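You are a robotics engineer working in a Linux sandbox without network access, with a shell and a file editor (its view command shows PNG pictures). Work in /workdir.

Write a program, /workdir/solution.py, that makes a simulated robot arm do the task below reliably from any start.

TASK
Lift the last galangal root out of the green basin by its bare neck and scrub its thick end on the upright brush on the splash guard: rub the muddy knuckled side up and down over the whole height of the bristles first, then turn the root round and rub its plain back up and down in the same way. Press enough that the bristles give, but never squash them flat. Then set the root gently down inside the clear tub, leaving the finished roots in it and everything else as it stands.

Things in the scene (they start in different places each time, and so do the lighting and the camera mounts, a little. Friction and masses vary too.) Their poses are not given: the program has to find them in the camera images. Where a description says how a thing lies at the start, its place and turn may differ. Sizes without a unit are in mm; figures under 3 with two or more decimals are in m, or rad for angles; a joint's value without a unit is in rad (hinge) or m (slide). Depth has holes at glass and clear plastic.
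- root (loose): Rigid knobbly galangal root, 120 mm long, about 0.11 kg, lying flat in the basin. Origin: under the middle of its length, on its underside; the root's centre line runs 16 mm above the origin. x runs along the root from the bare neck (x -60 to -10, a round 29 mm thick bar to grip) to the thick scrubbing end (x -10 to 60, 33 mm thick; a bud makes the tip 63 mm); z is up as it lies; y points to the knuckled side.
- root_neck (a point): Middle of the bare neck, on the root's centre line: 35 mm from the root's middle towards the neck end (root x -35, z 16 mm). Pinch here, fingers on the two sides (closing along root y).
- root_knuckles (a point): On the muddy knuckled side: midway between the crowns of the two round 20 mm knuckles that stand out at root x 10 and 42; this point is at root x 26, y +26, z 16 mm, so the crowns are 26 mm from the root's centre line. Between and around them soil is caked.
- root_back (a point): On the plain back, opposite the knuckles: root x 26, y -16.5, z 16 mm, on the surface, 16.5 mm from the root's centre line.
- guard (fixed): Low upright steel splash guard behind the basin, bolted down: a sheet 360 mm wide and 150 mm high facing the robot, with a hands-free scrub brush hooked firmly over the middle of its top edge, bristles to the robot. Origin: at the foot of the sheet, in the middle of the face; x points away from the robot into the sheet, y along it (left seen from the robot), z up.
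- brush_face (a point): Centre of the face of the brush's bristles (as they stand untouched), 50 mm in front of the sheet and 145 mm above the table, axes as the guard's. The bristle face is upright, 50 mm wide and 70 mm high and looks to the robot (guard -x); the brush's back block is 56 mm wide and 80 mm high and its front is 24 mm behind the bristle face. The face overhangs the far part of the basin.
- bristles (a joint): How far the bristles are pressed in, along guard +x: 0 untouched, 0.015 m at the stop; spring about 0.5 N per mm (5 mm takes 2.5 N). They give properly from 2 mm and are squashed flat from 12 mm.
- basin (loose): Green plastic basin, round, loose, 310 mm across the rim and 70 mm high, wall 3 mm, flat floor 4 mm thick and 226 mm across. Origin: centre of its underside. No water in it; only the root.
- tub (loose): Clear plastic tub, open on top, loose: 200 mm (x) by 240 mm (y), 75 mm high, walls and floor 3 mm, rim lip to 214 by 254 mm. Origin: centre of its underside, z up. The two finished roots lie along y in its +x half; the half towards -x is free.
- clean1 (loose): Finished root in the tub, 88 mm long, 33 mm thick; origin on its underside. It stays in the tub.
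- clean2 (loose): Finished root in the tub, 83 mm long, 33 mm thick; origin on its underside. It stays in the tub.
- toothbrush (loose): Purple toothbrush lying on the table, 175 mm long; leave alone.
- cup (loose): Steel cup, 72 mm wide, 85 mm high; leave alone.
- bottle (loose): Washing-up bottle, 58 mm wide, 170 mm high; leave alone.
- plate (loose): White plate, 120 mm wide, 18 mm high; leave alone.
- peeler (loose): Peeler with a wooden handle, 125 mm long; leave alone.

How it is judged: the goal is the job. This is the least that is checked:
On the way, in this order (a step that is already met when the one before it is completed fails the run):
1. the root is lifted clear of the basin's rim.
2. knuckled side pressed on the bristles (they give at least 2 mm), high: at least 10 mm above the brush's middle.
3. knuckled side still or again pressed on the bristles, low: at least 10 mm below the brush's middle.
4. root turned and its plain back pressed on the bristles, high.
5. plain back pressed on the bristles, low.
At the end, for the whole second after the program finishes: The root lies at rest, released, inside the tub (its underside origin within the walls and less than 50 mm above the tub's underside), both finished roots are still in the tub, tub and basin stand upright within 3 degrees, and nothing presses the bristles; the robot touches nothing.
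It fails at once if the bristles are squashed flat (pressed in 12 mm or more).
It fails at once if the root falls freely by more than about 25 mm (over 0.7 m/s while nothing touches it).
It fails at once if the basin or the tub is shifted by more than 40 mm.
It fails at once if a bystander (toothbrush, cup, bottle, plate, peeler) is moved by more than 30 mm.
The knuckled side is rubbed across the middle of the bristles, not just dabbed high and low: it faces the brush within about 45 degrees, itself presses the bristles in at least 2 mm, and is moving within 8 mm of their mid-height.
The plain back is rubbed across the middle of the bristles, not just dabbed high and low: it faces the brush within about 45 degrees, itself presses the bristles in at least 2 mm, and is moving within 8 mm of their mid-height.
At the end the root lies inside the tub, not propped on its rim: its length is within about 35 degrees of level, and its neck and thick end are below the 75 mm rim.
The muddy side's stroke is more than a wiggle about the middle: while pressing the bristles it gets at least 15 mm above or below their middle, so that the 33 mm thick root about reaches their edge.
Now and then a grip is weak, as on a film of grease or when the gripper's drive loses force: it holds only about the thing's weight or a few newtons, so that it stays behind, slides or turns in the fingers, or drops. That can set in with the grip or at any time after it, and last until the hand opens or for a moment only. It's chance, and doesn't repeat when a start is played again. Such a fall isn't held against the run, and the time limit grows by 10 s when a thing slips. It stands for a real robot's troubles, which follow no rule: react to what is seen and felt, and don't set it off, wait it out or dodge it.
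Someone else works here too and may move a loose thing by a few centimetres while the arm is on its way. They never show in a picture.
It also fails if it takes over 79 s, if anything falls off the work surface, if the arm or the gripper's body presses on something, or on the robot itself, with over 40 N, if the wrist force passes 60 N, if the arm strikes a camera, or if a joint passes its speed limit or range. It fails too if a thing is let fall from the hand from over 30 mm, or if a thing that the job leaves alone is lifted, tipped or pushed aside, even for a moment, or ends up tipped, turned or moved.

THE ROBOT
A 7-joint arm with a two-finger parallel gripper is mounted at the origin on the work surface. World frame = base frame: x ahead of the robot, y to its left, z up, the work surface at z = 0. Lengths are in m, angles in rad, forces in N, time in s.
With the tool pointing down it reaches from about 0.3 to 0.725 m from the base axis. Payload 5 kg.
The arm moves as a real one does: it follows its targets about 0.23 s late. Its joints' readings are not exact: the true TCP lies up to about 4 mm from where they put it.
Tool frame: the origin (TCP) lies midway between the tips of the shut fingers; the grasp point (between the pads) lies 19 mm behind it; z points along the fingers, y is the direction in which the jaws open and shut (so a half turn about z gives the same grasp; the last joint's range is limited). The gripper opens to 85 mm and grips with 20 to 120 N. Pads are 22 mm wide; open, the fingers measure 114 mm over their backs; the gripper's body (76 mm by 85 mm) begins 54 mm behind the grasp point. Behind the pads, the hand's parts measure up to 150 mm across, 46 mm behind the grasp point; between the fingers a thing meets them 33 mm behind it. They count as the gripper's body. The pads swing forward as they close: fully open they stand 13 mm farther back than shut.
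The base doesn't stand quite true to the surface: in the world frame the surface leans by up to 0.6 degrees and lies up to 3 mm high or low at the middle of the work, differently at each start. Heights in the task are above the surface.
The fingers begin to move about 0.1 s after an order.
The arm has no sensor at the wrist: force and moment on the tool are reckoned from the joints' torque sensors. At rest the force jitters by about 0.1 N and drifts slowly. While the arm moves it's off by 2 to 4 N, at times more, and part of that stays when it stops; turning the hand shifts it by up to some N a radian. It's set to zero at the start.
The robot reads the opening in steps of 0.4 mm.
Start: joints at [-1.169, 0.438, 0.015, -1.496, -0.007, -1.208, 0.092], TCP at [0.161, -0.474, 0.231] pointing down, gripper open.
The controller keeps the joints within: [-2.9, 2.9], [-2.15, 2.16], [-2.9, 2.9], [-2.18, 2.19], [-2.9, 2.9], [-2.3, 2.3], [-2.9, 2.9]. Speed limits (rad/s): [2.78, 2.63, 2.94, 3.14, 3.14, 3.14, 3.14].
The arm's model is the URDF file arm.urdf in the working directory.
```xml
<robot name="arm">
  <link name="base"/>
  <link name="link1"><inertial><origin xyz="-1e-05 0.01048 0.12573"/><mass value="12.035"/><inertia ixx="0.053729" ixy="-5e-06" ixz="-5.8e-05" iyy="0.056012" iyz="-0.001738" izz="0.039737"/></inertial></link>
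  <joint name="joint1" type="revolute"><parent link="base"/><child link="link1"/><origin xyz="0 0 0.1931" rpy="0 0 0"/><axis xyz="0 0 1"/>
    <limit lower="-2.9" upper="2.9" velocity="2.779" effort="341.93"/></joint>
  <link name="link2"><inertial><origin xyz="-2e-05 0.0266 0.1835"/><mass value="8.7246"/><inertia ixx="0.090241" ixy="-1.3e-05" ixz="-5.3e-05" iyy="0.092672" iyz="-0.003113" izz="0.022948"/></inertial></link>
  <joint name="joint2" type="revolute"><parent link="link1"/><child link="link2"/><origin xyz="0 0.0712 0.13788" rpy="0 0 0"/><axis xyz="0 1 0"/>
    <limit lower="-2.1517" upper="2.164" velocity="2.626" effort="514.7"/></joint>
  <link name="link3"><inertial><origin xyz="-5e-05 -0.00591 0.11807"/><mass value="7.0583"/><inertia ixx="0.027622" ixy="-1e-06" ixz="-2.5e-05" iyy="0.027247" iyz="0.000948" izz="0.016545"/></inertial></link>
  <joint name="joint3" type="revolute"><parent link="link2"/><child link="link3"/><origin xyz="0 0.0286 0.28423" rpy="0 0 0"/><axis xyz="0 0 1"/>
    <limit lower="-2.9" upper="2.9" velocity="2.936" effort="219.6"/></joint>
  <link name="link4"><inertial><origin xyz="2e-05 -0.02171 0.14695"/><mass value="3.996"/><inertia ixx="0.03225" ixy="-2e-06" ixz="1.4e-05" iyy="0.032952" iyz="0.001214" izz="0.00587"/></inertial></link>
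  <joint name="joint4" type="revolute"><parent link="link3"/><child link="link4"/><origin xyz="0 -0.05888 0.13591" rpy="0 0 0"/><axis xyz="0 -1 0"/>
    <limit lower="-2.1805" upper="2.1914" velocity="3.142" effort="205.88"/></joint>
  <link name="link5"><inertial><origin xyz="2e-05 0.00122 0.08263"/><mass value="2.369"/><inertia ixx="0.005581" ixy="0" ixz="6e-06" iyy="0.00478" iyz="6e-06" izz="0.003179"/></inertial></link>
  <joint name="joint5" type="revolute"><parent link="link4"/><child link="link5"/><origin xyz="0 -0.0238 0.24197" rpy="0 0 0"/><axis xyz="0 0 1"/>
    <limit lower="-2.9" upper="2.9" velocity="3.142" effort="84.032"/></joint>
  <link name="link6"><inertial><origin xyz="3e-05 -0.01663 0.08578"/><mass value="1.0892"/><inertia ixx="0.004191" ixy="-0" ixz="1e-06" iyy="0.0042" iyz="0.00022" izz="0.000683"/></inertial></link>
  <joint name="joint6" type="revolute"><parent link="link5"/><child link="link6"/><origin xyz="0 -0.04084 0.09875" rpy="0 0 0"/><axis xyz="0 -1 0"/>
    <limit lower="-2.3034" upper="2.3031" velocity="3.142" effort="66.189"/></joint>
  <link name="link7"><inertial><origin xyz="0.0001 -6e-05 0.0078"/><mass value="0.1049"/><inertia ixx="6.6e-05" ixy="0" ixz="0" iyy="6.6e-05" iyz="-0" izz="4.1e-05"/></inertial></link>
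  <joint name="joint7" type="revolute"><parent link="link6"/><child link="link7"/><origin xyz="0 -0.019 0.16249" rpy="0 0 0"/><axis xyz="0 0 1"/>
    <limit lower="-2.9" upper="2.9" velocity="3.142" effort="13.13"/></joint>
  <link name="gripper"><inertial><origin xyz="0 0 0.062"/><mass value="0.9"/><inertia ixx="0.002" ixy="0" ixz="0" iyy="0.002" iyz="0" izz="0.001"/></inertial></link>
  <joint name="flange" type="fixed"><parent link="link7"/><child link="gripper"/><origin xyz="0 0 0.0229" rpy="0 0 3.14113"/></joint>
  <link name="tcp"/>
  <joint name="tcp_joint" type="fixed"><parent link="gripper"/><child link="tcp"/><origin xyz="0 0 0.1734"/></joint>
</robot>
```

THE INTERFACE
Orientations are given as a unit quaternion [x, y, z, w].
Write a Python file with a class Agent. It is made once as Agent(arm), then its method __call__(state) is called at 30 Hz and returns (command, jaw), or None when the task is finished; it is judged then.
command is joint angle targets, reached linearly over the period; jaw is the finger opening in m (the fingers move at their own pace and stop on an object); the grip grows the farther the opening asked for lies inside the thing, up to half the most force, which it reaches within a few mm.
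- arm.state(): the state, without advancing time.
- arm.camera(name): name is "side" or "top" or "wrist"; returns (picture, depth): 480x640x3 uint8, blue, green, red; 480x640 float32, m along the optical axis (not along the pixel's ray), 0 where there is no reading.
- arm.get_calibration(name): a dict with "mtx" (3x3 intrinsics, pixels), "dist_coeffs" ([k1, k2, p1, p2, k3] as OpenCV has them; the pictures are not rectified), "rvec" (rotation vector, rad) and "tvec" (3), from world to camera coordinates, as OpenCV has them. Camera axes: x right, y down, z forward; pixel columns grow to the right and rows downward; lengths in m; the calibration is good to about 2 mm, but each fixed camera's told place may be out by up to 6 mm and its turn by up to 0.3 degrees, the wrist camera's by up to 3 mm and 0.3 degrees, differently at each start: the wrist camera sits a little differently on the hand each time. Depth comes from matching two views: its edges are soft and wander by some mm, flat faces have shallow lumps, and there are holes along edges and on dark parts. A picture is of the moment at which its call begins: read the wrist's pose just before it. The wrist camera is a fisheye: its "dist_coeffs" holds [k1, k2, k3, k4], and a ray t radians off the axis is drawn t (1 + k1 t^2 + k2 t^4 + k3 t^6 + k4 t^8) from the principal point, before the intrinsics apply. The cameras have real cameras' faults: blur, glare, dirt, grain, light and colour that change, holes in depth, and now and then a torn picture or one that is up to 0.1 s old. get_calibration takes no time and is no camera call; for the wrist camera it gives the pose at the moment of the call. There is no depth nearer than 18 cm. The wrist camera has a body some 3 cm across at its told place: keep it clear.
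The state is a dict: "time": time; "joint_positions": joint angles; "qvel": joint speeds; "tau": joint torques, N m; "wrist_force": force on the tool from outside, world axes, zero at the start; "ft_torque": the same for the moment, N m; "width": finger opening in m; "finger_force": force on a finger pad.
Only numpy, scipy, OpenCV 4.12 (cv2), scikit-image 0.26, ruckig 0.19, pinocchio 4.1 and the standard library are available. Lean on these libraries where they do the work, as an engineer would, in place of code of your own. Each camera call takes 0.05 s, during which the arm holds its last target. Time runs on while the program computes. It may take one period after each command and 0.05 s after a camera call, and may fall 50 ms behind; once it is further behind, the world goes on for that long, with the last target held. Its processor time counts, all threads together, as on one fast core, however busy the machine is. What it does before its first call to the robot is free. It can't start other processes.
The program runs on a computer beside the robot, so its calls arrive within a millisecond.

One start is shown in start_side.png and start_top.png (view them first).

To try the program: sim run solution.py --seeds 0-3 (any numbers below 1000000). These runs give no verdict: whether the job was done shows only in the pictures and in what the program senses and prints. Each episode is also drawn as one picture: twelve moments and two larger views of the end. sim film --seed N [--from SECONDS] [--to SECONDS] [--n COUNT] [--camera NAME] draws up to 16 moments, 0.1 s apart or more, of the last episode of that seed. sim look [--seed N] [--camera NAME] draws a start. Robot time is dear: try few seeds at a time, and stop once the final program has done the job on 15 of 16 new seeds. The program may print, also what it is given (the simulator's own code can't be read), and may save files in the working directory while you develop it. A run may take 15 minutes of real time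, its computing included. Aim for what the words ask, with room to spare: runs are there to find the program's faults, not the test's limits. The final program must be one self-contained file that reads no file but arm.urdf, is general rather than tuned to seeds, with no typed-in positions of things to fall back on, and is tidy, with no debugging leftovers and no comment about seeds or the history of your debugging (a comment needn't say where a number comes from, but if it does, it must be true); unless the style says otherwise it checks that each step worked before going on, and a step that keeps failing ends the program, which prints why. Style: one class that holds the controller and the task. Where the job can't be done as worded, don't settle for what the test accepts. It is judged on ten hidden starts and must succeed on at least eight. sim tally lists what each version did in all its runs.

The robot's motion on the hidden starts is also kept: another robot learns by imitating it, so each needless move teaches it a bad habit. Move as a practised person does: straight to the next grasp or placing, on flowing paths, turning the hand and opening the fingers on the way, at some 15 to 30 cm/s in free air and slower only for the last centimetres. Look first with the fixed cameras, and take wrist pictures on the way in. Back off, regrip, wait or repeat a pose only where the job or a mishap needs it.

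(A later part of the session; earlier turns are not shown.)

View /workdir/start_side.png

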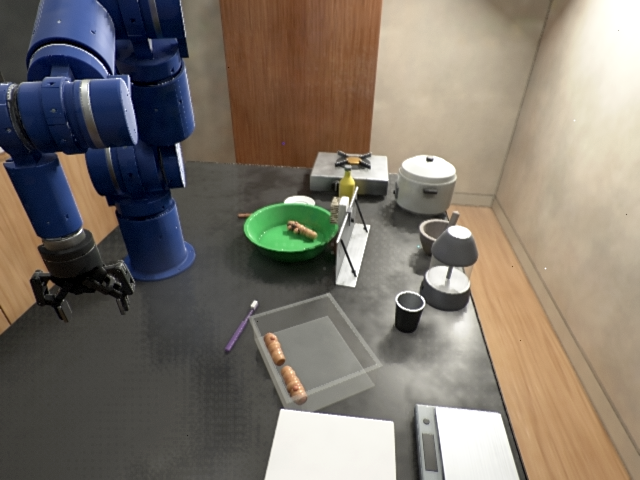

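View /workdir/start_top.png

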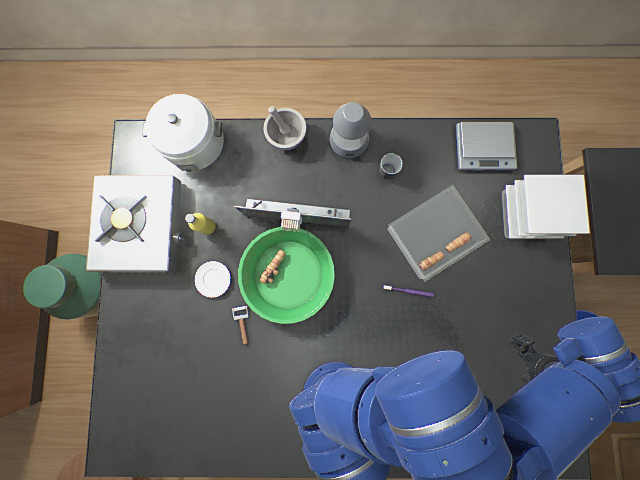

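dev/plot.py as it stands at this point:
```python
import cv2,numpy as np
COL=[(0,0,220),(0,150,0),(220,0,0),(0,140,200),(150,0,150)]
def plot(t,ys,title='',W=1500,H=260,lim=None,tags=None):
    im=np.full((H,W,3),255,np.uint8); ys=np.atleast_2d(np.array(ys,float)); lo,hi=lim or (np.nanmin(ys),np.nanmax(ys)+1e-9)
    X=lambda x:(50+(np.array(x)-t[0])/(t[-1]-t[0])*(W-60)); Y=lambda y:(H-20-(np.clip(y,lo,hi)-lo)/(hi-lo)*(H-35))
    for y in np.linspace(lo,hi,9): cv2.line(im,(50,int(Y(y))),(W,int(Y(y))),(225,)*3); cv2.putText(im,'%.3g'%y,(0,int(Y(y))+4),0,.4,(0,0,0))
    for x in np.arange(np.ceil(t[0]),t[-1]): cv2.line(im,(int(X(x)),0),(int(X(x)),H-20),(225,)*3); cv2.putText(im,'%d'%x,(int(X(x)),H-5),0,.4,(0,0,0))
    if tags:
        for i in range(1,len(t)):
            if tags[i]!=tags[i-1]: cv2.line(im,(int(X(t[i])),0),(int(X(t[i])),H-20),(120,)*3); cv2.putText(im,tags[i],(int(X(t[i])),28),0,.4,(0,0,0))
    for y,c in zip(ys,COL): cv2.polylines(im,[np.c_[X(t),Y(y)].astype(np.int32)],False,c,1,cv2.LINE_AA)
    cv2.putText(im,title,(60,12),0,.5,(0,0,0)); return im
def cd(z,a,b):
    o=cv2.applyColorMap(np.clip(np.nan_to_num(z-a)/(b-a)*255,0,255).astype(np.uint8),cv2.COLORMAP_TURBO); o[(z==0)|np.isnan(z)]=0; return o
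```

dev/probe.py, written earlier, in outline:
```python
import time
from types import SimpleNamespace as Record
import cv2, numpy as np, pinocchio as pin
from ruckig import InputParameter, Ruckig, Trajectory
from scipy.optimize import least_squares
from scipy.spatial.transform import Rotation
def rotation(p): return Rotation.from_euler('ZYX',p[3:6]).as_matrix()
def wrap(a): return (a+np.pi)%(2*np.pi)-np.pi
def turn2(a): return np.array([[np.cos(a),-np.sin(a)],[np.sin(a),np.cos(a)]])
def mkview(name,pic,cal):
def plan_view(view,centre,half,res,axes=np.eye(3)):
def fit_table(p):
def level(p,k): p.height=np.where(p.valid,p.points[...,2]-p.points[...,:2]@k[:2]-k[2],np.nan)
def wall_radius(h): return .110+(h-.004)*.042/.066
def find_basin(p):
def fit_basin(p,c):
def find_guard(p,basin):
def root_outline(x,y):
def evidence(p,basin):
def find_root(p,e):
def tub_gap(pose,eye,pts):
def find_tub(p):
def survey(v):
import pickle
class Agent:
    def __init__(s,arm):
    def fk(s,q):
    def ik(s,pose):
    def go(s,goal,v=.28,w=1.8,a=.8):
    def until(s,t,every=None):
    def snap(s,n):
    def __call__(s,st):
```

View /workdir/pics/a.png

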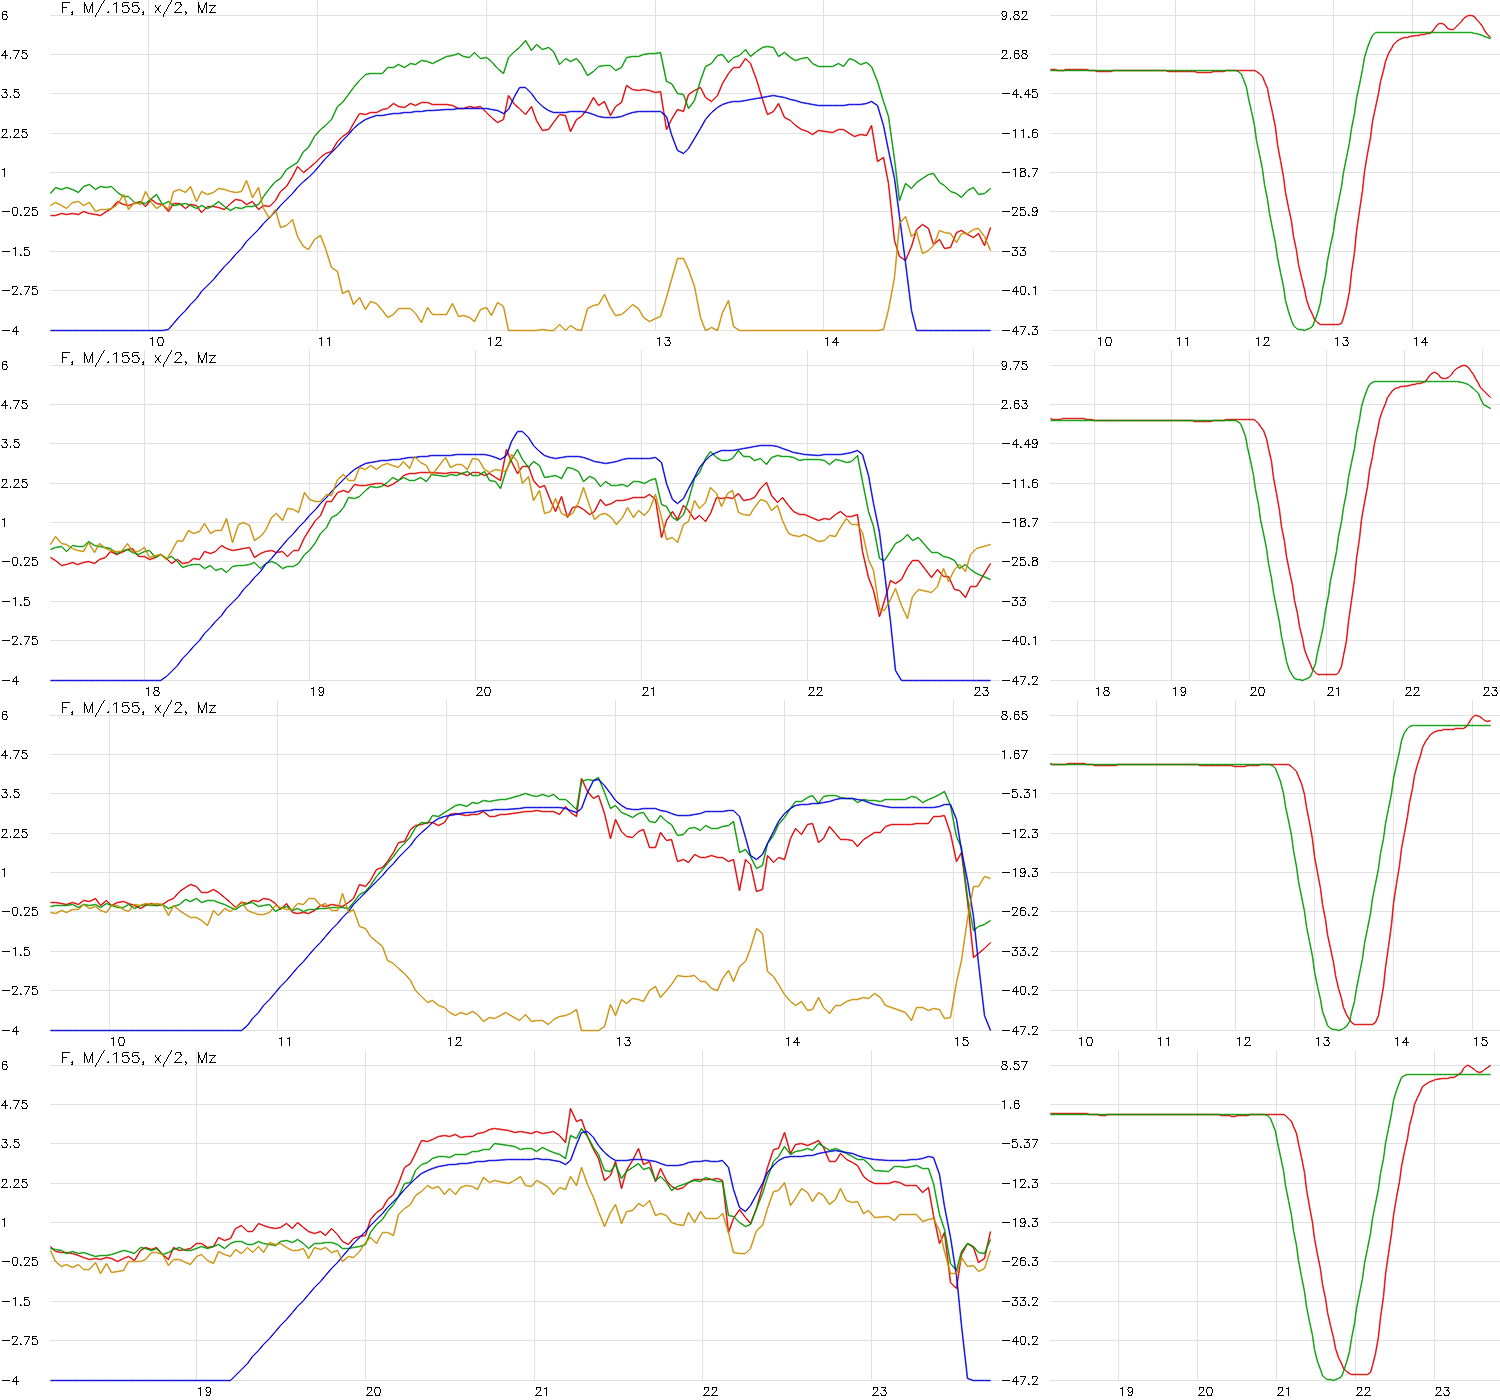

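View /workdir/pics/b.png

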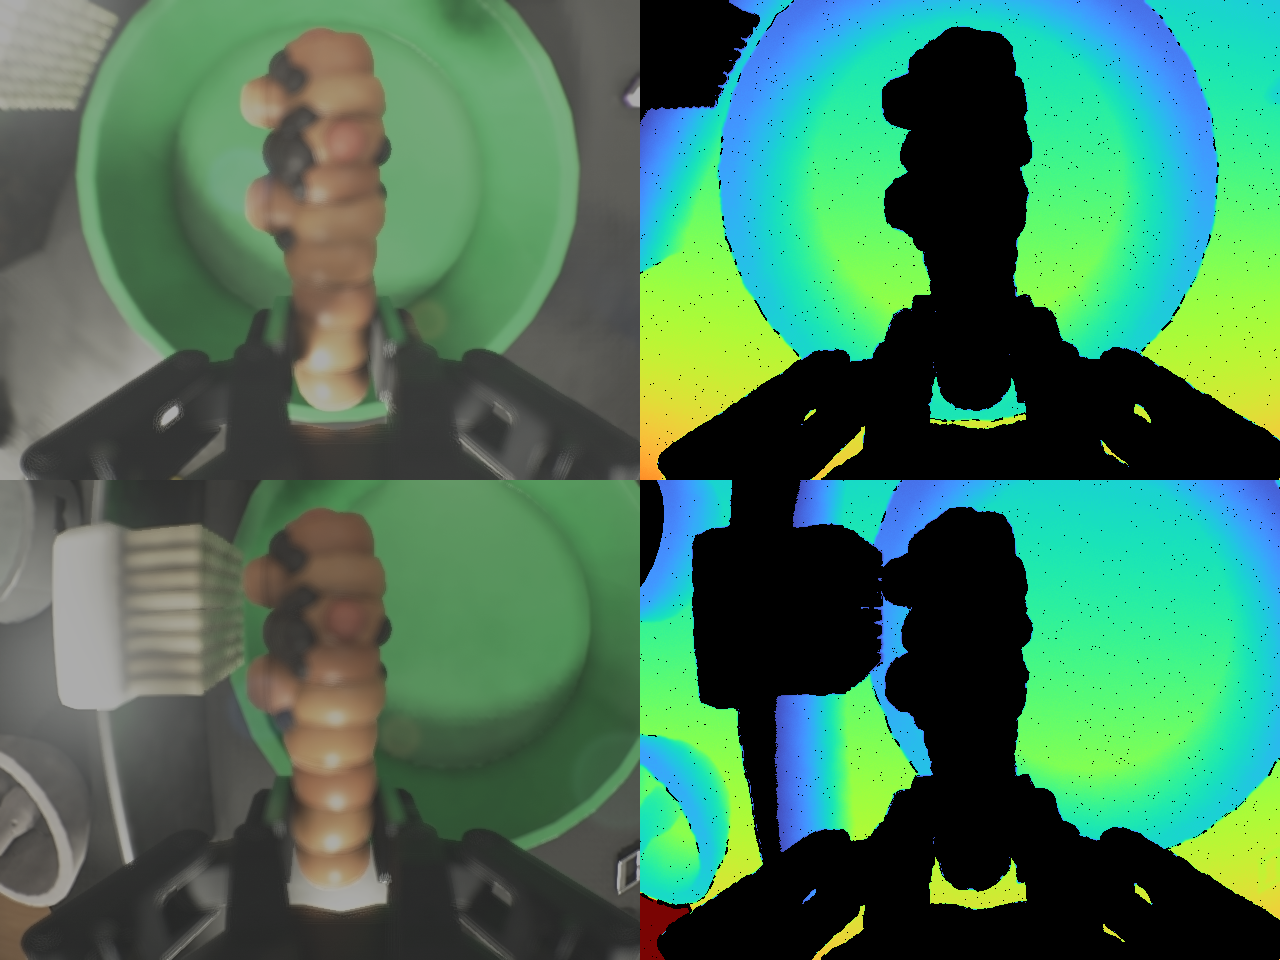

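```bash
cd /workdir; cat > dev/t4.py <<'E'
import sys; sys.path.insert(0,'dev')
from plot import *; from probe import *; import pickle
np.set_printoptions(precision=4,suppress=True,linewidth=150)
A=Agent(None); o=[]
def sdf(L):
    x,y,z=L.T; r=np.hypot(y,z)
    return np.minimum.reduce([np.hypot(x-np.clip(x,-.048,-.01),r)-.0145,np.hypot(x-np.clip(x,.003,.046),r)-.0165,np.sqrt((abs(x-.026)-.016)**2+(y-.016)**2+z*z)-.01])
for n in ('060','028'):
    log,pics=pickle.load(open(f'data/q_{n}.pkl','rb')); sv=survey(mkview('top',pics[0][4],pics[0][3]))
    for tag,name,st,c,p in pics[5:15]:
        v=mkview(name,p,c); q=plan_view(v,np.r_[sv.basin,.025],.16,.002); P=q.points[q.valid]; z=np.median(P[np.linalg.norm(P[:,:2]-sv.basin,axis=1)<.1,2]); level(q,np.array([0,0,z-.004]))
        m=(q.height>.015)&(np.linalg.norm(q.points[...,:2]-sv.basin,axis=2)<.105); P=q.points[m]
        if len(P)<100: continue
        t=time.time(); r=least_squares(lambda x:sdf((P-x[:3])@rotation(x)),[*sv.root[:2],.02,sv.root[2],0,0],loss='cauchy',f_scale=.002,x_scale=[1,1,1,20,20,60])
        print(tag,round(st['time'],2),v.eye,'floor %.4f'%z,len(P),r.x,np.median(abs(r.fun))*1e3,fit_basin(q,sv.basin),round(time.time()-t,3))
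        if tag=='hover':
            R=rotation(r.x); q=plan_view(v,r.x[:3],.075,.0003,R); L=(q.points-r.x[:3])@R; im=q.image.copy(); G=(q.grid-r.x[:3])@R; im[abs(root_outline(G[...,0],G[...,1]))<.0002]=(255,0,0)
            o.append(np.hstack([im,cd(sdf(L.reshape(-1,3)).reshape(L.shape[:2])*q.valid,-.005,.005)])); last=r.x
    tag,name,st,c,p=[x for x in pics if x[0]=='to'][0]; v=mkview(name,p,c); pp,R=A.fk(np.array(st['joint_positions']))
    q=plan_view(v,pp+R@[.035,0,-.004],.075,.0003,R); G=(q.grid-pp)@R-[.035,0,0]; im=q.image.copy(); im[q.valid]//=3; im[abs(root_outline(G[...,0],G[...,1]))<.0002]=(255,0,0); o[-1]=np.hstack([o[-1],im])
cv2.imwrite('pics/a.png',np.vstack(o))
A.q=np.array([.3,.4,0,-1.5,0,-1.2,0.])
for q3 in (0,.2,.4,.6,.8):
    A.q[2]=q3
    for i in range(5): A.q=A.ik(np.array([.5,.1,.03,0,0,0]))
    print(A.q)
E
python dev/t4.py
```

View /workdir/pics/a.png

```text
   basin [0.5286 0.061 ] 0.9314948
   tub [ 0.4548 -0.3544  2.1521 -0.0008] 0.002392915656875127 0.2655290365219116 0.23669448494911194 302 -0.06507075616249539 0.050953765538251164
   guard n 545.0 285 front [-0.0467 -0.0255 -0.0002] ends [-0.1765  0.1775]
   root [0.8463 0.5166 0.055  5.236 ] rev 0.7215145230293274
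in 2.05 [ 0.3897 -0.2075  0.3761] floor 0.0026 1021 [ 0.5084  0.05    0.0181  5.1594  0.0014 -0.0311] 0.8132979653470047 [0.5187 0.0543] 0.008
in 2.5 [ 0.4592 -0.0993  0.3777] floor 0.0030 1070 [ 0.5068  0.0517  0.0186  5.1504 -0.0024 -0.0403] 0.9249818815572933 [0.5184 0.0551] 0.01
in 2.68 [ 0.4869 -0.0545  0.3779] floor 0.0032 1003 [ 0.5059  0.0521  0.0185  5.1608 -0.0093 -0.0678] 0.8255316464726228 [0.5196 0.0542] 0.011
in 2.97 [0.5233 0.0053 0.3743] floor 0.0035 986 [ 0.5058  0.0514  0.0188  5.1627 -0.0052 -0.0429] 0.8435515428151692 [0.5202 0.0551] 0.013
in 3.25 [0.5372 0.0243 0.3373] floor 0.0037 995 [ 0.5056  0.0517  0.019   5.1644 -0.0002 -0.0286] 0.865659705580793 [0.5209 0.0548] 0.012
in 3.53 [0.5375 0.0257 0.2833] floor 0.0038 1002 [ 0.5059  0.0518  0.0191  5.1582 -0.0039 -0.0208] 0.8234346312857126 [0.5214 0.0536] 0.011
in 3.82 [0.537  0.0256 0.2533] floor 0.0038 1012 [ 0.5059  0.0519  0.0192  5.1591 -0.003  -0.0264] 0.8282330293938652 [0.5217 0.0532] 0.011
in 4.1 [0.5372 0.026  0.2505] floor 0.0038 1009 [ 0.5059  0.052   0.0192  5.1623 -0.0032 -0.0263] 0.834129100460719 [0.5216 0.0533] 0.01
hover 4.18 [0.5372 0.026  0.2499] floor 0.0038 1002 [ 0.5059  0.052   0.0192  5.1612 -0.0036 -0.0348] 0.8267699085179855 [0.5218 0.0532] 0.01
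down 4.33 [0.537  0.0259 0.2493] floor 0.0038 1000 [ 0.506   0.0519  0.0192  5.1623 -0.0037 -0.0202] 0.8290341608406449 [0.5217 0.0533] 0.015
   basin [0.475  0.0287] 0.93990874
   tub [ 0.544  -0.3187  0.689  -0.0008] 0.002178540730870943 0.22356827557086945 0.2762289345264435 284 0.06557426643204199 0.05087329678446936
   guard n 467.0 276 front [-0.0504 -0.0229 -0.0001] ends [-0.1777  0.1747]
   root [0.8282 0.469  0.0317 0.5236] rev 0.7029317021369934
in 2.05 [ 0.4191 -0.1396  0.3758] floor 0.0033 1054 [ 0.4682  0.0304  0.0187  0.4278 -0.0118 -0.0257] 0.8795336861983326 [0.48   0.0262] 0.008
in 2.33 [ 0.4577 -0.0541  0.3781] floor 0.0033 986 [ 0.4685  0.0312  0.0185  0.4411 -0.0153 -0.0235] 0.8064290978707576 [0.4804 0.0287] 0.008
in 2.62 [0.4864 0.0222 0.3748] floor 0.0034 977 [ 0.4678  0.0316  0.0187  0.4388 -0.0162 -0.0387] 0.8813145114101861 [0.479  0.0307] 0.009
in 2.9 [0.499  0.0497 0.3395] floor 0.0035 980 [ 0.4677  0.0318  0.0186  0.4439 -0.0164 -0.04  ] 0.8344010633741152 [0.4775 0.0314] 0.009
in 3.18 [0.4995 0.052  0.2852] floor 0.0035 990 [ 0.4683  0.032   0.0186  0.445  -0.0147 -0.0284] 0.8067694076339784 [0.4788 0.032 ] 0.01
in 3.47 [0.4985 0.0523 0.2546] floor 0.0034 991 [ 0.4684  0.0321  0.0187  0.4415 -0.0148 -0.0375] 0.7517696599025694 [0.4792 0.0322] 0.009
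in 3.75 [0.4985 0.0523 0.2507] floor 0.0035 1013 [ 0.4685  0.032   0.0187  0.4416 -0.0149 -0.0295] 0.8110004062008846 [0.4793 0.0321] 0.009
hover 3.83 [0.4983 0.0523 0.2501] floor 0.0035 995 [ 0.4683  0.0319  0.0187  0.4421 -0.0162 -0.0318] 0.7771985226423112 [0.4794 0.0321] 0.009
down 3.98 [0.4982 0.0522 0.2494] floor 0.0035 993 [ 0.4685  0.0319  0.0187  0.4434 -0.0183 -0.0431] 0.7935126227466283 [0.4794 0.0322] 0.01
down 4.43 [0.4984 0.0522 0.2325] floor 0.0035 1004 [ 0.4687  0.032   0.0187  0.4414 -0.0129 -0.0213] 0.7867132387005208 [0.4801 0.0323] 0.008
[ 0.2813  0.7682  0.     -1.6861 -0.     -0.6874  0.2817]
[ 0.142   0.7185  0.2    -1.772  -0.2117 -0.672   0.4604]
[-0.0059  0.6886  0.4    -1.8548 -0.405  -0.679   0.6321]
[-0.1565  0.6794  0.6    -1.9305 -0.5766 -0.7086  0.7917]
[-0.3046  0.6932  0.8    -1.9969 -0.726  -0.7622  0.9365]
```

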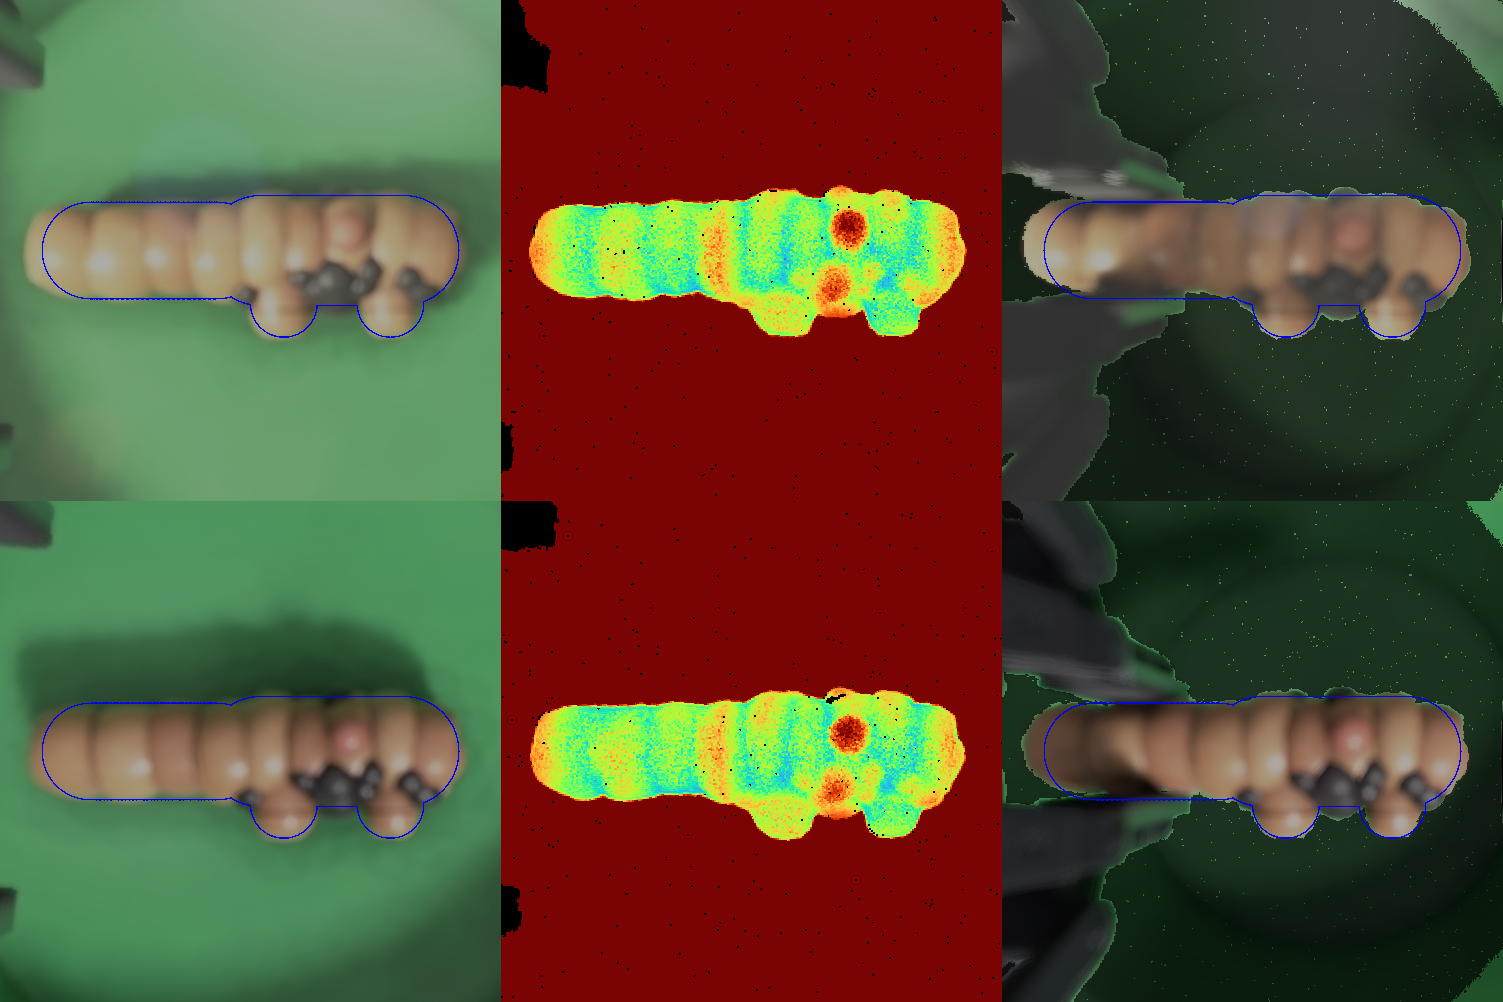

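```bash
cd /workdir; cat > solution.py <<'E'
"""Scrub a galangal root on an upright brush and lay it in the clear tub.

The top camera lays out the scene; the wrist camera refines each target on the
way in and watches the root in the fingers; the bristles are found by touch.

Frames and units (m, rad, N, s):
  hand   origin at the grasp point, x towards the wrist camera, y along the
         jaws, z back along the fingers. The root is held thick end towards +x,
         where the camera sees it.
  pose   [x, y, z, yaw, pitch, roll] of the hand, or of the root's middle (on
         its centre line). The hand's set-point has the elbow's swivel (joint 3)
         as a seventh number.
  held   the root in the hand: [distance from the pinch to the root's middle,
         y and z of the pinch, pitch, roll].
  brush  [x, y, yaw] of the bristle face; tub likewise; basin [x, y].
"""
from itertools import product
from types import SimpleNamespace as Record

import cv2
import numpy as np
import pinocchio as pin
from ruckig import InputParameter, Ruckig, Trajectory
from scipy.optimize import least_squares

cv2.setNumThreads(1)

# Robot
PERIOD = 1 / 30
LAG = 0.23
CAMERA_TIME = 0.05
NEAREST_DEPTH = 0.18
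TIP_AHEAD = 0.019                       # fingertips beyond the grasp point
FLIP = np.diag([1.0, -1.0, -1.0])       # between z-up and z-down frames
UP = np.array([0.0, 0.0, 1.0])
WRIST_RANGE = 2.75                      # beyond this joint 7 gets the elbow's help
FREE_SPEED, TURN_SPEED = 0.28, 1.8
FORCE_LIMIT = 22.0
FIRM_GRIP = 12.0
MOMENT_ARM = 0.185                      # from the held root to where the moment is reckoned

# Things. The root is a chain of balls [x, y, z, radius]: neck, thick end, knuckles, soil.
ROOT_BALLS = np.array([[x, 0, 0, 0.0143] for x in np.linspace(-0.0505, -0.007, 7)]
                      + [[x, 0, 0, 0.0168] for x in np.linspace(0.001, 0.0475, 8)]
                      + [[0.010, 0.016, 0, 0.010], [0.042, 0.016, 0, 0.010],
                         [0.026, 0.010, 0.004, 0.009]])
ROOT_RADII = ROOT_BALLS[:, 3]
TIP_BALL = 14
PINCH = 0.037                           # from the root's middle back to the pinch
PINCH_DEPTH = 0.0075                    # root's centre line below the grasp point
BASIN_FLOOR, BASIN_RIM = np.array([0.111, 0.004]), np.array([0.153, 0.070])  # radius, height
TUB_FLOOR = 0.003
TUB_SECTIONS = [(0.0, 0.1, 0.12), (0.025, 0.1, 0.12), (0.05, 0.1, 0.12), (0.075, 0.107, 0.127)]
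BRUSH_HEIGHT, BRUSH_TOP, SHEET_BEHIND = 0.145, 0.182, 0.050
BRISTLE_RATE = 500.0

# Job
PRESS = 0.007                           # midway between giving and being squashed
STROKE = 0.026                          # above and below the brush's middle
STROKES = 4
SCRUB_REACH = 0.067                     # from the pinch to the brush's middle, along the root
CREEP_SPEED = 0.014
CARRY_HEIGHT = 0.19                     # a root hanging from the fingers clears the rims
LOOK_HEIGHT = 0.125                     # lowest hand from which a lying root has depth
ATTEMPTS = 6


def rotation(pose):
    return pin.rpy.rpyToMatrix(float(pose[5]), float(pose[4]), float(pose[3]))


def turn(angle):
    c, s = np.cos(angle), np.sin(angle)
    return np.array([[c, -s], [s, c]])


def wrap(angle):
    return (angle + np.pi) % (2 * np.pi) - np.pi


def local(xy, frame):
    """World points in a flat frame [x, y, yaw]."""
    return (xy - frame[:2]) @ turn(frame[2])


def thin(points, count):
    return points[::len(points) // count + 1].astype(float)


def root_balls(pose):
    return pose[:3] + ROOT_BALLS[:, :3] @ rotation(pose).T


def held_pose(held):
    """The root's pose in the hand frame."""
    along, y, z, pitch, roll = held
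    return np.array([along * np.cos(pitch), y, z - along * np.sin(pitch), 0.0, pitch, roll])


def point_gap(points, balls):
    """How far each point lies outside the root."""
    squared = (points ** 2).sum(1)[:, None] - 2 * points @ balls.T + (balls ** 2).sum(1)
    return (np.sqrt(np.abs(squared)) - ROOT_RADII).min(1)


def ray_gap(eye, rays, balls):
    """How far each unit ray from the eye passes outside the root."""
    to_ball = balls - eye
    return (np.sqrt(np.abs((to_ball ** 2).sum(1) - (rays @ to_ball.T) ** 2)) - ROOT_RADII).min(1)


def tub_gap(eye, points, tub, table):
    """How far each ray from the eye through a point passes outside the tub."""
    gaps = []
    for height, half_x, half_y in TUB_SECTIONS:
        share = (table + height - eye[2]) / (points[:, 2:] - eye[2])
        crossing = local(eye[:2] + share * (points[:, :2] - eye[:2]), tub)
        gaps.append((np.abs(crossing) - [half_x, half_y]).max(1))
    return np.min(gaps, axis=0)


def wall_radius(height):
    return np.interp(height, [BASIN_FLOOR[1], BASIN_RIM[1]], [BASIN_FLOOR[0], BASIN_RIM[0]])


def wall_gap(plan, basin):
    """How far each point of a plan view lies from the basin's wall."""
    wall = BASIN_RIM - BASIN_FLOOR
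    point = np.dstack([np.linalg.norm(plan.points[..., :2] - basin, axis=2), plan.height]) - BASIN_FLOOR
    share = np.clip(point @ wall / (wall @ wall), 0, 1)
    return np.linalg.norm(point - share[..., None] * wall, axis=2)


def hand_boxes(opening):
    """The hand as boxes open towards +z: [middle x, half x, half y, lowest z]."""
    half = opening / 2
    return np.array([[0, 0.011, half + 0.009, -0.017], [0, 0.014, half + 0.020, 0.012],
                     [0, 0.020, half + 0.033, 0.030], [0, 0.020, 0.070, 0.055],
                     [0, 0.038, 0.043, 0.054], [0, 0.048, 0.048, 0.140],
                     [0.070, 0.018, 0.020, 0.106]])


def morph(mask, operation, size):
    return cv2.morphologyEx(mask.astype(np.uint8), operation, np.ones((size, size), np.uint8)) > 0


def grow(mask, size):
    return morph(mask, cv2.MORPH_DILATE, size)


def redness(plan):
    return cv2.cvtColor(plan.image, cv2.COLOR_BGR2Lab)[..., 1].astype(np.float32) - 128


def plan_view(view, centre, half, step, axes=np.eye(3)):
    """Resample a picture and its depth onto a square of the plane through centre."""
    middle = int(half / step)
    size = 2 * middle + 1
    eye = axes.T @ (view.eye - centre) / step
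    virtual = np.array([[eye[2], 0, middle + eye[0]], [0, -eye[2], middle + eye[1]], [0, 0, 1]])
    lens = cv2.fisheye if view.fisheye else cv2
    u, v = lens.initUndistortRectifyMap(view.matrix, view.distortion, FLIP @ axes.T @ view.axes,
                                        virtual, (size, size), cv2.CV_32FC1)
    ticks = (np.arange(size) - middle) * step
    grid = centre + ticks[None, :, None] * axes[:, 0] + ticks[:, None, None] * axes[:, 1]
    ray = grid - view.eye
    ahead = ray @ view.axes[:, 2]
    rows, columns = view.depth.shape
    seen = (u > 0) & (u < columns - 1) & (v > 0) & (v < rows - 1) & (ahead > 0)
    depth = cv2.remap(view.depth, u, v, cv2.INTER_NEAREST) * seen
    return Record(image=cv2.remap(view.image, u, v, cv2.INTER_LINEAR), grid=grid, ticks=ticks,
                  step=step, eye=view.eye, seen=seen, depth=depth, valid=depth > 0,
                  points=view.eye + ray * (depth / np.maximum(ahead, 1e-6))[..., None])


class Agent:
    """Controller and task. The task is a generator that yields once per period;
    a step that goes wrong raises RuntimeError, which _run recovers from."""

    def __init__(self, arm):
        self.arm = arm
        self.model = pin.buildModelFromUrdf("arm.urdf")
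        self.data = self.model.createData()
        self.tcp = self.model.getFrameId("tcp")
        self.task = self._run()

        self.state = self.now = self.joints = self.jaw = None
        self.base = self.goal = None    # set-point before and after the moves under way
        self.moves = []
        self.lead = 0.0
        self.last_picture = -np.inf

        self.table = self.basin = self.brush = self.tub = self.root = self.clutter = None
        self.aligned = False            # top camera's findings shifted to agree with the wrist's
        self.tub_lane = -0.018          # tub x along which the root is laid
        self.grasp_style = None
        self.held = None
        self.slipped = False
        self.sides_left = ["knuckles", "back"]

    def __call__(self, state):
        self.state, self.now = state, state["time"]
        if self.joints is None:
            self.joints, self.jaw = np.array(state["joint_positions"]), state["width"]
            position, axes = self._hand()
            self.base = np.r_[position, pin.rpy.matrixToRpy(axes)[::-1], self.joints[2]]
            self.goal = self.base.copy()
        try:
            next(self.task)
        except StopIteration:
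            return None
        span, self.lead = PERIOD + self.lead, 0.0
        wanted = self._inverse(self._set_point(self.now + span), self.joints, 3)
        step = wanted - self.joints
        step /= max(1.0, np.max(np.abs(step) / (0.85 * self.model.velocityLimit * (PERIOD + CAMERA_TIME / 2))))
        self.joints = np.clip(self.joints + step, self.model.lowerPositionLimit + 0.03,
                              self.model.upperPositionLimit - 0.03)
        return self.joints.copy(), self.jaw

    # ------------------------------------------------------------------ task

    def _run(self):
        if not (yield from self._survey()):
            print("stopped: the top camera does not show the basin, root, brush and tub")
            return
        for attempt in range(ATTEMPTS):
            try:
                if attempt and (yield from self._recover()):
                    break
                if self.held is None:
                    yield from self._pick()
                while self.sides_left:
                    yield from self._scrub(self.sides_left[0])
                    self.sides_left.pop(0)
                yield from self._put_in_tub()
                break
            except RuntimeError as mishap:
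                print(f"{self.now:.1f} s: {mishap}")
                self._halt()
        else:
            print(f"stopped: {ATTEMPTS} attempts went wrong, for the reasons above")
            return
        print(f"{self.now:.1f} s: the root is scrubbed and lies in the tub")

    def _survey(self):
        """Find everything with the top camera."""
        for _ in range(6):
            if self._see_scene((yield from self._look("top"))):
                return True
        return False

    def _pick(self):
        """Pinch the neck and lift the root clear of the basin's rim."""
        self.grasp_style = None
        grasp = yield from self._home_in(self._see_root, self._adopt_root, self._aim_grasp,
                                         LOOK_HEIGHT - 0.023, 0.03, "root")
        end = self._move(grasp, 0.06, ramp=0.2)
        pushed = yield from self._feel_down(end + 0.1, 8.0)
        if pushed and np.linalg.norm(self._hand()[0] - grasp[:3]) > 0.008:
            raise RuntimeError("the fingers met something on the way down")
        yield from self._pinch()

        position, axes = self._hand()
        middle = axes.T @ (self.root[:3] - position)
        root_axes = axes.T @ rotation(self.root)
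        roll, pitch, _ = pin.rpy.matrixToRpy(root_axes)
        along = middle[0] / np.cos(pitch)
        self.held = np.array([along, 0.0, middle[2] + along * np.sin(pitch), pitch, roll])
        self.slipped = False

        lifted = self.goal[:6].copy()
        lifted[:3] += axes[:, 2] * (BRUSH_HEIGHT + STROKE - lifted[2]) / axes[2, 2]
        lifted[:2] -= turn(self.brush[2])[:, 0] * max(0.0, 0.025 - self._brush_gap(lifted))
        self._move(lifted, 0.22)
        while self._set_point(self.now)[2] < 0.085:
            yield from self._tick()
        if abs(pitch) > 0.14 or abs(np.sin(roll)) > 0.5 or not 0.029 < along < 0.048:
            yield from self._settle()
            raise RuntimeError("the root could only be taken askew")

    def _pinch(self):
        """Close on the neck; a grip that stays weak is taken afresh."""
        opening = self.jaw
        for _ in range(3):
            self.jaw, deadline = 0.0, self.now + 0.8
            while self.now < deadline and self.state["finger_force"] < 2 * FIRM_GRIP:
                yield from self._tick()
            if not 0.022 < self.state["width"] < 0.036:
                raise RuntimeError("the fingers did not close on the neck")
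            if self.state["finger_force"] >= FIRM_GRIP:
                return
            print(f"{self.now:.1f} s: the grip is weak, taking it again")
            self.jaw = opening
            yield from self._wait(self.now + 0.4)
        raise RuntimeError("the grip stays weak")

    def _scrub(self, side):
        """Turn one side to the brush, press it in and rub over the bristles' height."""
        ready = self._aim_scrub(side, -0.022, STROKE)
        end = self._move(ready, bow=self._bow_round_brush(ready))
        yield from self._wait(end + 0.05)
        self._see_brush((yield from self._look()))
        end = self._move(self._aim_scrub(side, -0.011, STROKE), 0.04, ramp=0.15)
        yield from self._wait(end - 0.1)
        yield from self._press(end + LAG)

        for stroke in range(STROKES):
            goal = self.goal[:6].copy()
            goal[2] += 2 * STROKE * (1 if stroke % 2 else -1)
            yield from self._wait(self._move(goal, 0.1, ramp=0.15) - 0.05)
        yield from self._wait(self.now + 0.1)
        yield from self._look()

        # The push that vanishes on leaving shows that the bristles were still pressed.
        away = self.goal[:6].copy()
        away[:2] -= turn(self.brush[2])[:, 0] * (PRESS + 0.022)
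        self._move(away, 0.12, ramp=0.15)
        pushes, leaving = [], self.now
        while self.now < leaving + LAG + 0.25:
            pushes.append(self._push())
            yield from self._tick(watch=False)
        if np.mean(pushes[:6]) - np.mean(pushes[-2:]) < 0.8:
            raise RuntimeError(f"the {side} lost touch with the bristles")

    def _press(self, steady_from):
        """Creep onto the bristles until they have given by PRESS. The force reading has
        an unknown offset, so the first touch is found as the knee of its rise."""
        normal = turn(self.brush[2])[:, 0]
        limit = self.goal[:2] @ normal + 0.011 + PRESS + 0.010
        target, places, pushes = limit, [], []
        while True:
            shift = np.clip(target - self.goal[:2] @ normal, -CREEP_SPEED * PERIOD, CREEP_SPEED * PERIOD)
            self.base[:2] += shift * normal
            self.goal[:2] += shift * normal
            yield from self._tick(watch=False)
            place = self._hand()[0][:2] @ normal
            if self.now > steady_from:
                places.append(place)
                pushes.append(self._push())
            if len(places) > 3:
                near = np.array(places) > place - 0.014
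                knees = place - np.arange(0, 0.012, 0.00025)
                ramps = BRISTLE_RATE * np.maximum(0, np.array(places)[near] - knees[:, None])
                knee = knees[np.argmin(np.var(np.array(pushes)[near] - ramps, axis=1))]
                target = min(knee + PRESS, limit)
                if place - knee > PRESS - 0.0015:
                    return
            if place > limit - 0.001:
                raise RuntimeError("the bristles were not felt where the brush was seen")

    def _put_in_tub(self):
        """Carry the root over, lay it in the tub's free half and check that it lies there."""
        quarter, shift = min(product((-1, 1), (0.0, -0.025, 0.025)), key=self._lane_cost)
        gate = (CARRY_HEIGHT if self.slipped else LOOK_HEIGHT) - 0.027
        rest = yield from self._home_in(
            self._see_tub, self._adopt_tub, lambda: self._aim_rest(self._tub_spot(quarter, shift)),
            gate, gate if self.slipped else 0.010, "tub", cruise=CARRY_HEIGHT - 0.027)
        spot = self._tub_spot(quarter, shift)
        if self.slipped:
            yield from self._lay_down([spot])
        else:
            yield from self._touch_down(rest)
        yield from self._release(spot)
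        if not self._lies_in_tub((yield from self._search())):
            raise RuntimeError("the root does not lie in the tub")

    def _touch_down(self, rest):
        """Lower the last millimetres until the floor is felt."""
        yield from self._wait(self._moves_end() - 0.25, watch=False)
        end = self._move(rest - np.r_[0.003 * UP, 0, 0, 0], 0.02, ramp=0.15)
        yield from self._feel_down(end + LAG, 2.5)
        if self._hand()[0][2] > rest[2] + 0.02:
            self.slipped = True
            raise RuntimeError("the root touched down too early")

    def _release(self, spot):
        """Let go of the root at spot and rise to where the camera can check it."""
        self.held, self.root = None, np.r_[spot[:2], spot[2] + 0.016, spot[3], 0, 0]
        self.jaw, deadline = 0.05, self.now + 0.8
        while self.now < deadline and self.state["width"] < 0.034:
            yield from self._tick()
        yield from self._withdraw()

    def _withdraw(self):
        """Back out along the fingers, coming upright once clear of the rims."""
        clear = self.goal[:6].copy()
        back = rotation(clear)[:, 2]
        clear[:3] += back * max(0.0, LOOK_HEIGHT + 0.015 - clear[2]) / back[2]
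        end = self._move(clear, 0.2)
        yield from self._wait(end - 0.35, guard=False)
        yield from self._wait(self._move(np.r_[clear[:4], 0, 0]) if back[2] < 0.999 else end)

    # -------------------------------------------------------------- recovery

    def _recover(self):
        """Get back to a state from which the job can go on; True if it turns out to be done."""
        yield from self._wait(self.now + 0.1, watch=False, guard=False)
        if self.held is not None:
            self.slipped = True
            clear = self.goal[:6].copy()
            clear[2] = max(clear[2], 0.16 if self.sides_left else CARRY_HEIGHT)
            clear[:2] -= turn(self.brush[2])[:, 0] * max(0.0, 0.04 - self._brush_gap(clear))
            yield from self._wait(self._move(clear, 0.2), guard=False)
            yield from self._look()
            if not self.sides_left:
                return False
            # The thick end is best laid sideways, as it is held for scrubbing.
            sideways = sorted(self.brush[2] + np.array([-0.5, 0.5]) * np.pi,
                              key=lambda yaw: abs(yaw - clear[3]))
            floor = self._table_height(self.basin) + BASIN_FLOOR[1]
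            spot = yield from self._lay_down([np.r_[self.basin, floor, yaw] for yaw in sideways])
            yield from self._release(spot)
        else:
            self.jaw = 0.055
            yield from self._wait(self.now + 0.2, guard=False)
            yield from self._withdraw()
        root = yield from self._search()
        return not self.sides_left and self._lies_in_tub(root)

    def _lay_down(self, spots):
        """Put down a root that has turned in the fingers. Leaning the hand levels it
        in part; then its tip is set on the floor and the neck is swung down about it."""
        level = -np.clip(self.held[3], -0.35, 0.52)
        for share, spot in product((1.0, 0.6, 0.3, 0.0), spots):
            lean = share * level
            rest = self._aim_rest(spot, lean, self._pivoted(lean))
            if self._reachable(rest) and self._clearance(rest, 0.05, self._obstacles(rest)) > 0.004:
                break
        above = self._aim_rest(spot, lean) + np.r_[0.055 * UP, 0, 0, 0]
        above[2] = max(above[2], LOOK_HEIGHT)
        end = self._move(np.r_[above[:2], max(above[2], self.goal[2]), above[3:]], 0.2)
        yield from self._wait(end - 0.4)
        yield from self._wait(self._move(above, 0.15) + LAG)
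        yield from self._look()

        touch = self._aim_rest(spot, lean)
        yield from self._wait(self._move(touch + np.r_[0.02 * UP, 0, 0, 0], 0.1) - 0.3, watch=False)
        yield from self._feel_down(self._move(touch, 0.03, ramp=0.15) + LAG, 3.0)
        droop = self.held[3] + lean
        if droop > 0.15:
            self.jaw = self.state["width"] - 0.001
            rest = self._aim_rest(spot, lean, self._pivoted(lean))
            outward = np.r_[-np.cos(droop / 2) * turn(rest[3])[:, 0], np.sin(droop / 2)]
            sag = (self.held[0] + ROOT_BALLS[TIP_BALL, 0]) * (1 - np.cos(droop / 2))
            end = self._move(rest + np.r_[0.002 * UP, 0, 0, 0], 0.05, bow=sag * outward)
            yield from self._feel_down(end + LAG, 16.0)
        return spot

    def _pivoted(self, lean):
        """The hold once the root lies level under a leaning hand, or as level as its weight brings it."""
        held = self.held.copy()
        held[3] = min(held[3], -lean)
        return held

    def _search(self):
        """Find the loose root with the wrist camera: from here, then from above the likely places."""
        places = [self.root[:2]] + sorted([self.basin, self.tub[:2], (self.basin + self.tub[:2]) / 2],
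                                          key=lambda place: np.linalg.norm(place - self.root[:2]))
        for _ in range(6):
            for _ in range(3):
                found = self._see_root((yield from self._look()), self._hand()[0][:2], 0.22)
                if found.pose is not None and np.linalg.norm(self._set_point(self.now)[:3] - self._hand()[0]) < 0.04:
                    self._adopt_root(found)
                    return self.root
                yield from self._wait(self.now + 0.1)
            if found.glimpse is None and not places:
                break
            place = found.glimpse if found.glimpse is not None else places.pop(0)
            over = place - 0.03 * turn(self.goal[3])[:, 0]
            over *= np.clip(np.linalg.norm(over), 0.38, 0.69) / np.linalg.norm(over)
            yield from self._wait(self._move(np.r_[over, 0.225, self.goal[3], 0, 0]) + 0.1)
        raise RuntimeError("the root is nowhere to be seen")

    def _lies_in_tub(self, root):
        balls = root_balls(root)
        inside = (np.abs(local(balls[:, :2], self.tub)) < [0.1, 0.12]).all()
        return inside and abs(root[4]) < 0.5 and balls[:, 2].max() - self._table_height(self.tub[:2]) < 0.062

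    # -------------------------------------------------------------- planning

    def _aim_grasp(self):
        """The hand's pose on the neck: upright unless the basin or the brush is in the way."""
        neck = self.root[:3] - PINCH * rotation(self.root)[:, 0]
        bearing = np.arctan2(neck[1], neck[0])
        yaw = self.goal[3] + wrap(self.root[3] - self.goal[3])
        if not -3.3 < yaw - bearing < 3.15 or self.grasp_style is None:
            yaw = bearing - 0.08 + wrap(self.root[3] - bearing + 0.08)
        askew = np.arctan(np.tan(self.root[5]))
        obstacles = self._obstacles(neck)

        def awkwardness(style):
            pitch, roll, aside, higher, opening = style
            return (2 * abs(pitch - self.root[4]) + 0.5 * abs(pitch) + abs(roll) + 0.5 * abs(roll - askew)
                    + 20 * abs(aside) + 40 * higher + 8 * (0.055 - opening))

        styles = sorted(product((0, -0.2, 0.2, -0.4, 0.4), (0, -0.18, 0.18, -0.36, 0.36),
                                (0, -0.005, 0.005), (0, 0.005), (0.055, 0.044)), key=awkwardness)
        best = (-np.inf, None, None)
        for style in ([self.grasp_style] if self.grasp_style else []) + styles:
            pitch, roll, aside, higher, opening = style
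            pose = np.r_[neck, yaw, pitch, roll]
            pose[:3] += rotation(pose) @ [0, aside, PINCH_DEPTH + higher]
            room = self._clearance(pose, opening, obstacles) - 0.002 * awkwardness(style)
            if room > best[0] and self._reachable(pose):
                best = (room, pose, style)
                if room > (0.001 if style is self.grasp_style else 0.003):
                    break
        if best[1] is None:
            raise RuntimeError("the root lies out of reach")
        _, pose, self.grasp_style = best
        self.jaw = self.grasp_style[4]
        return pose

    def _aim_scrub(self, side, depth, height):
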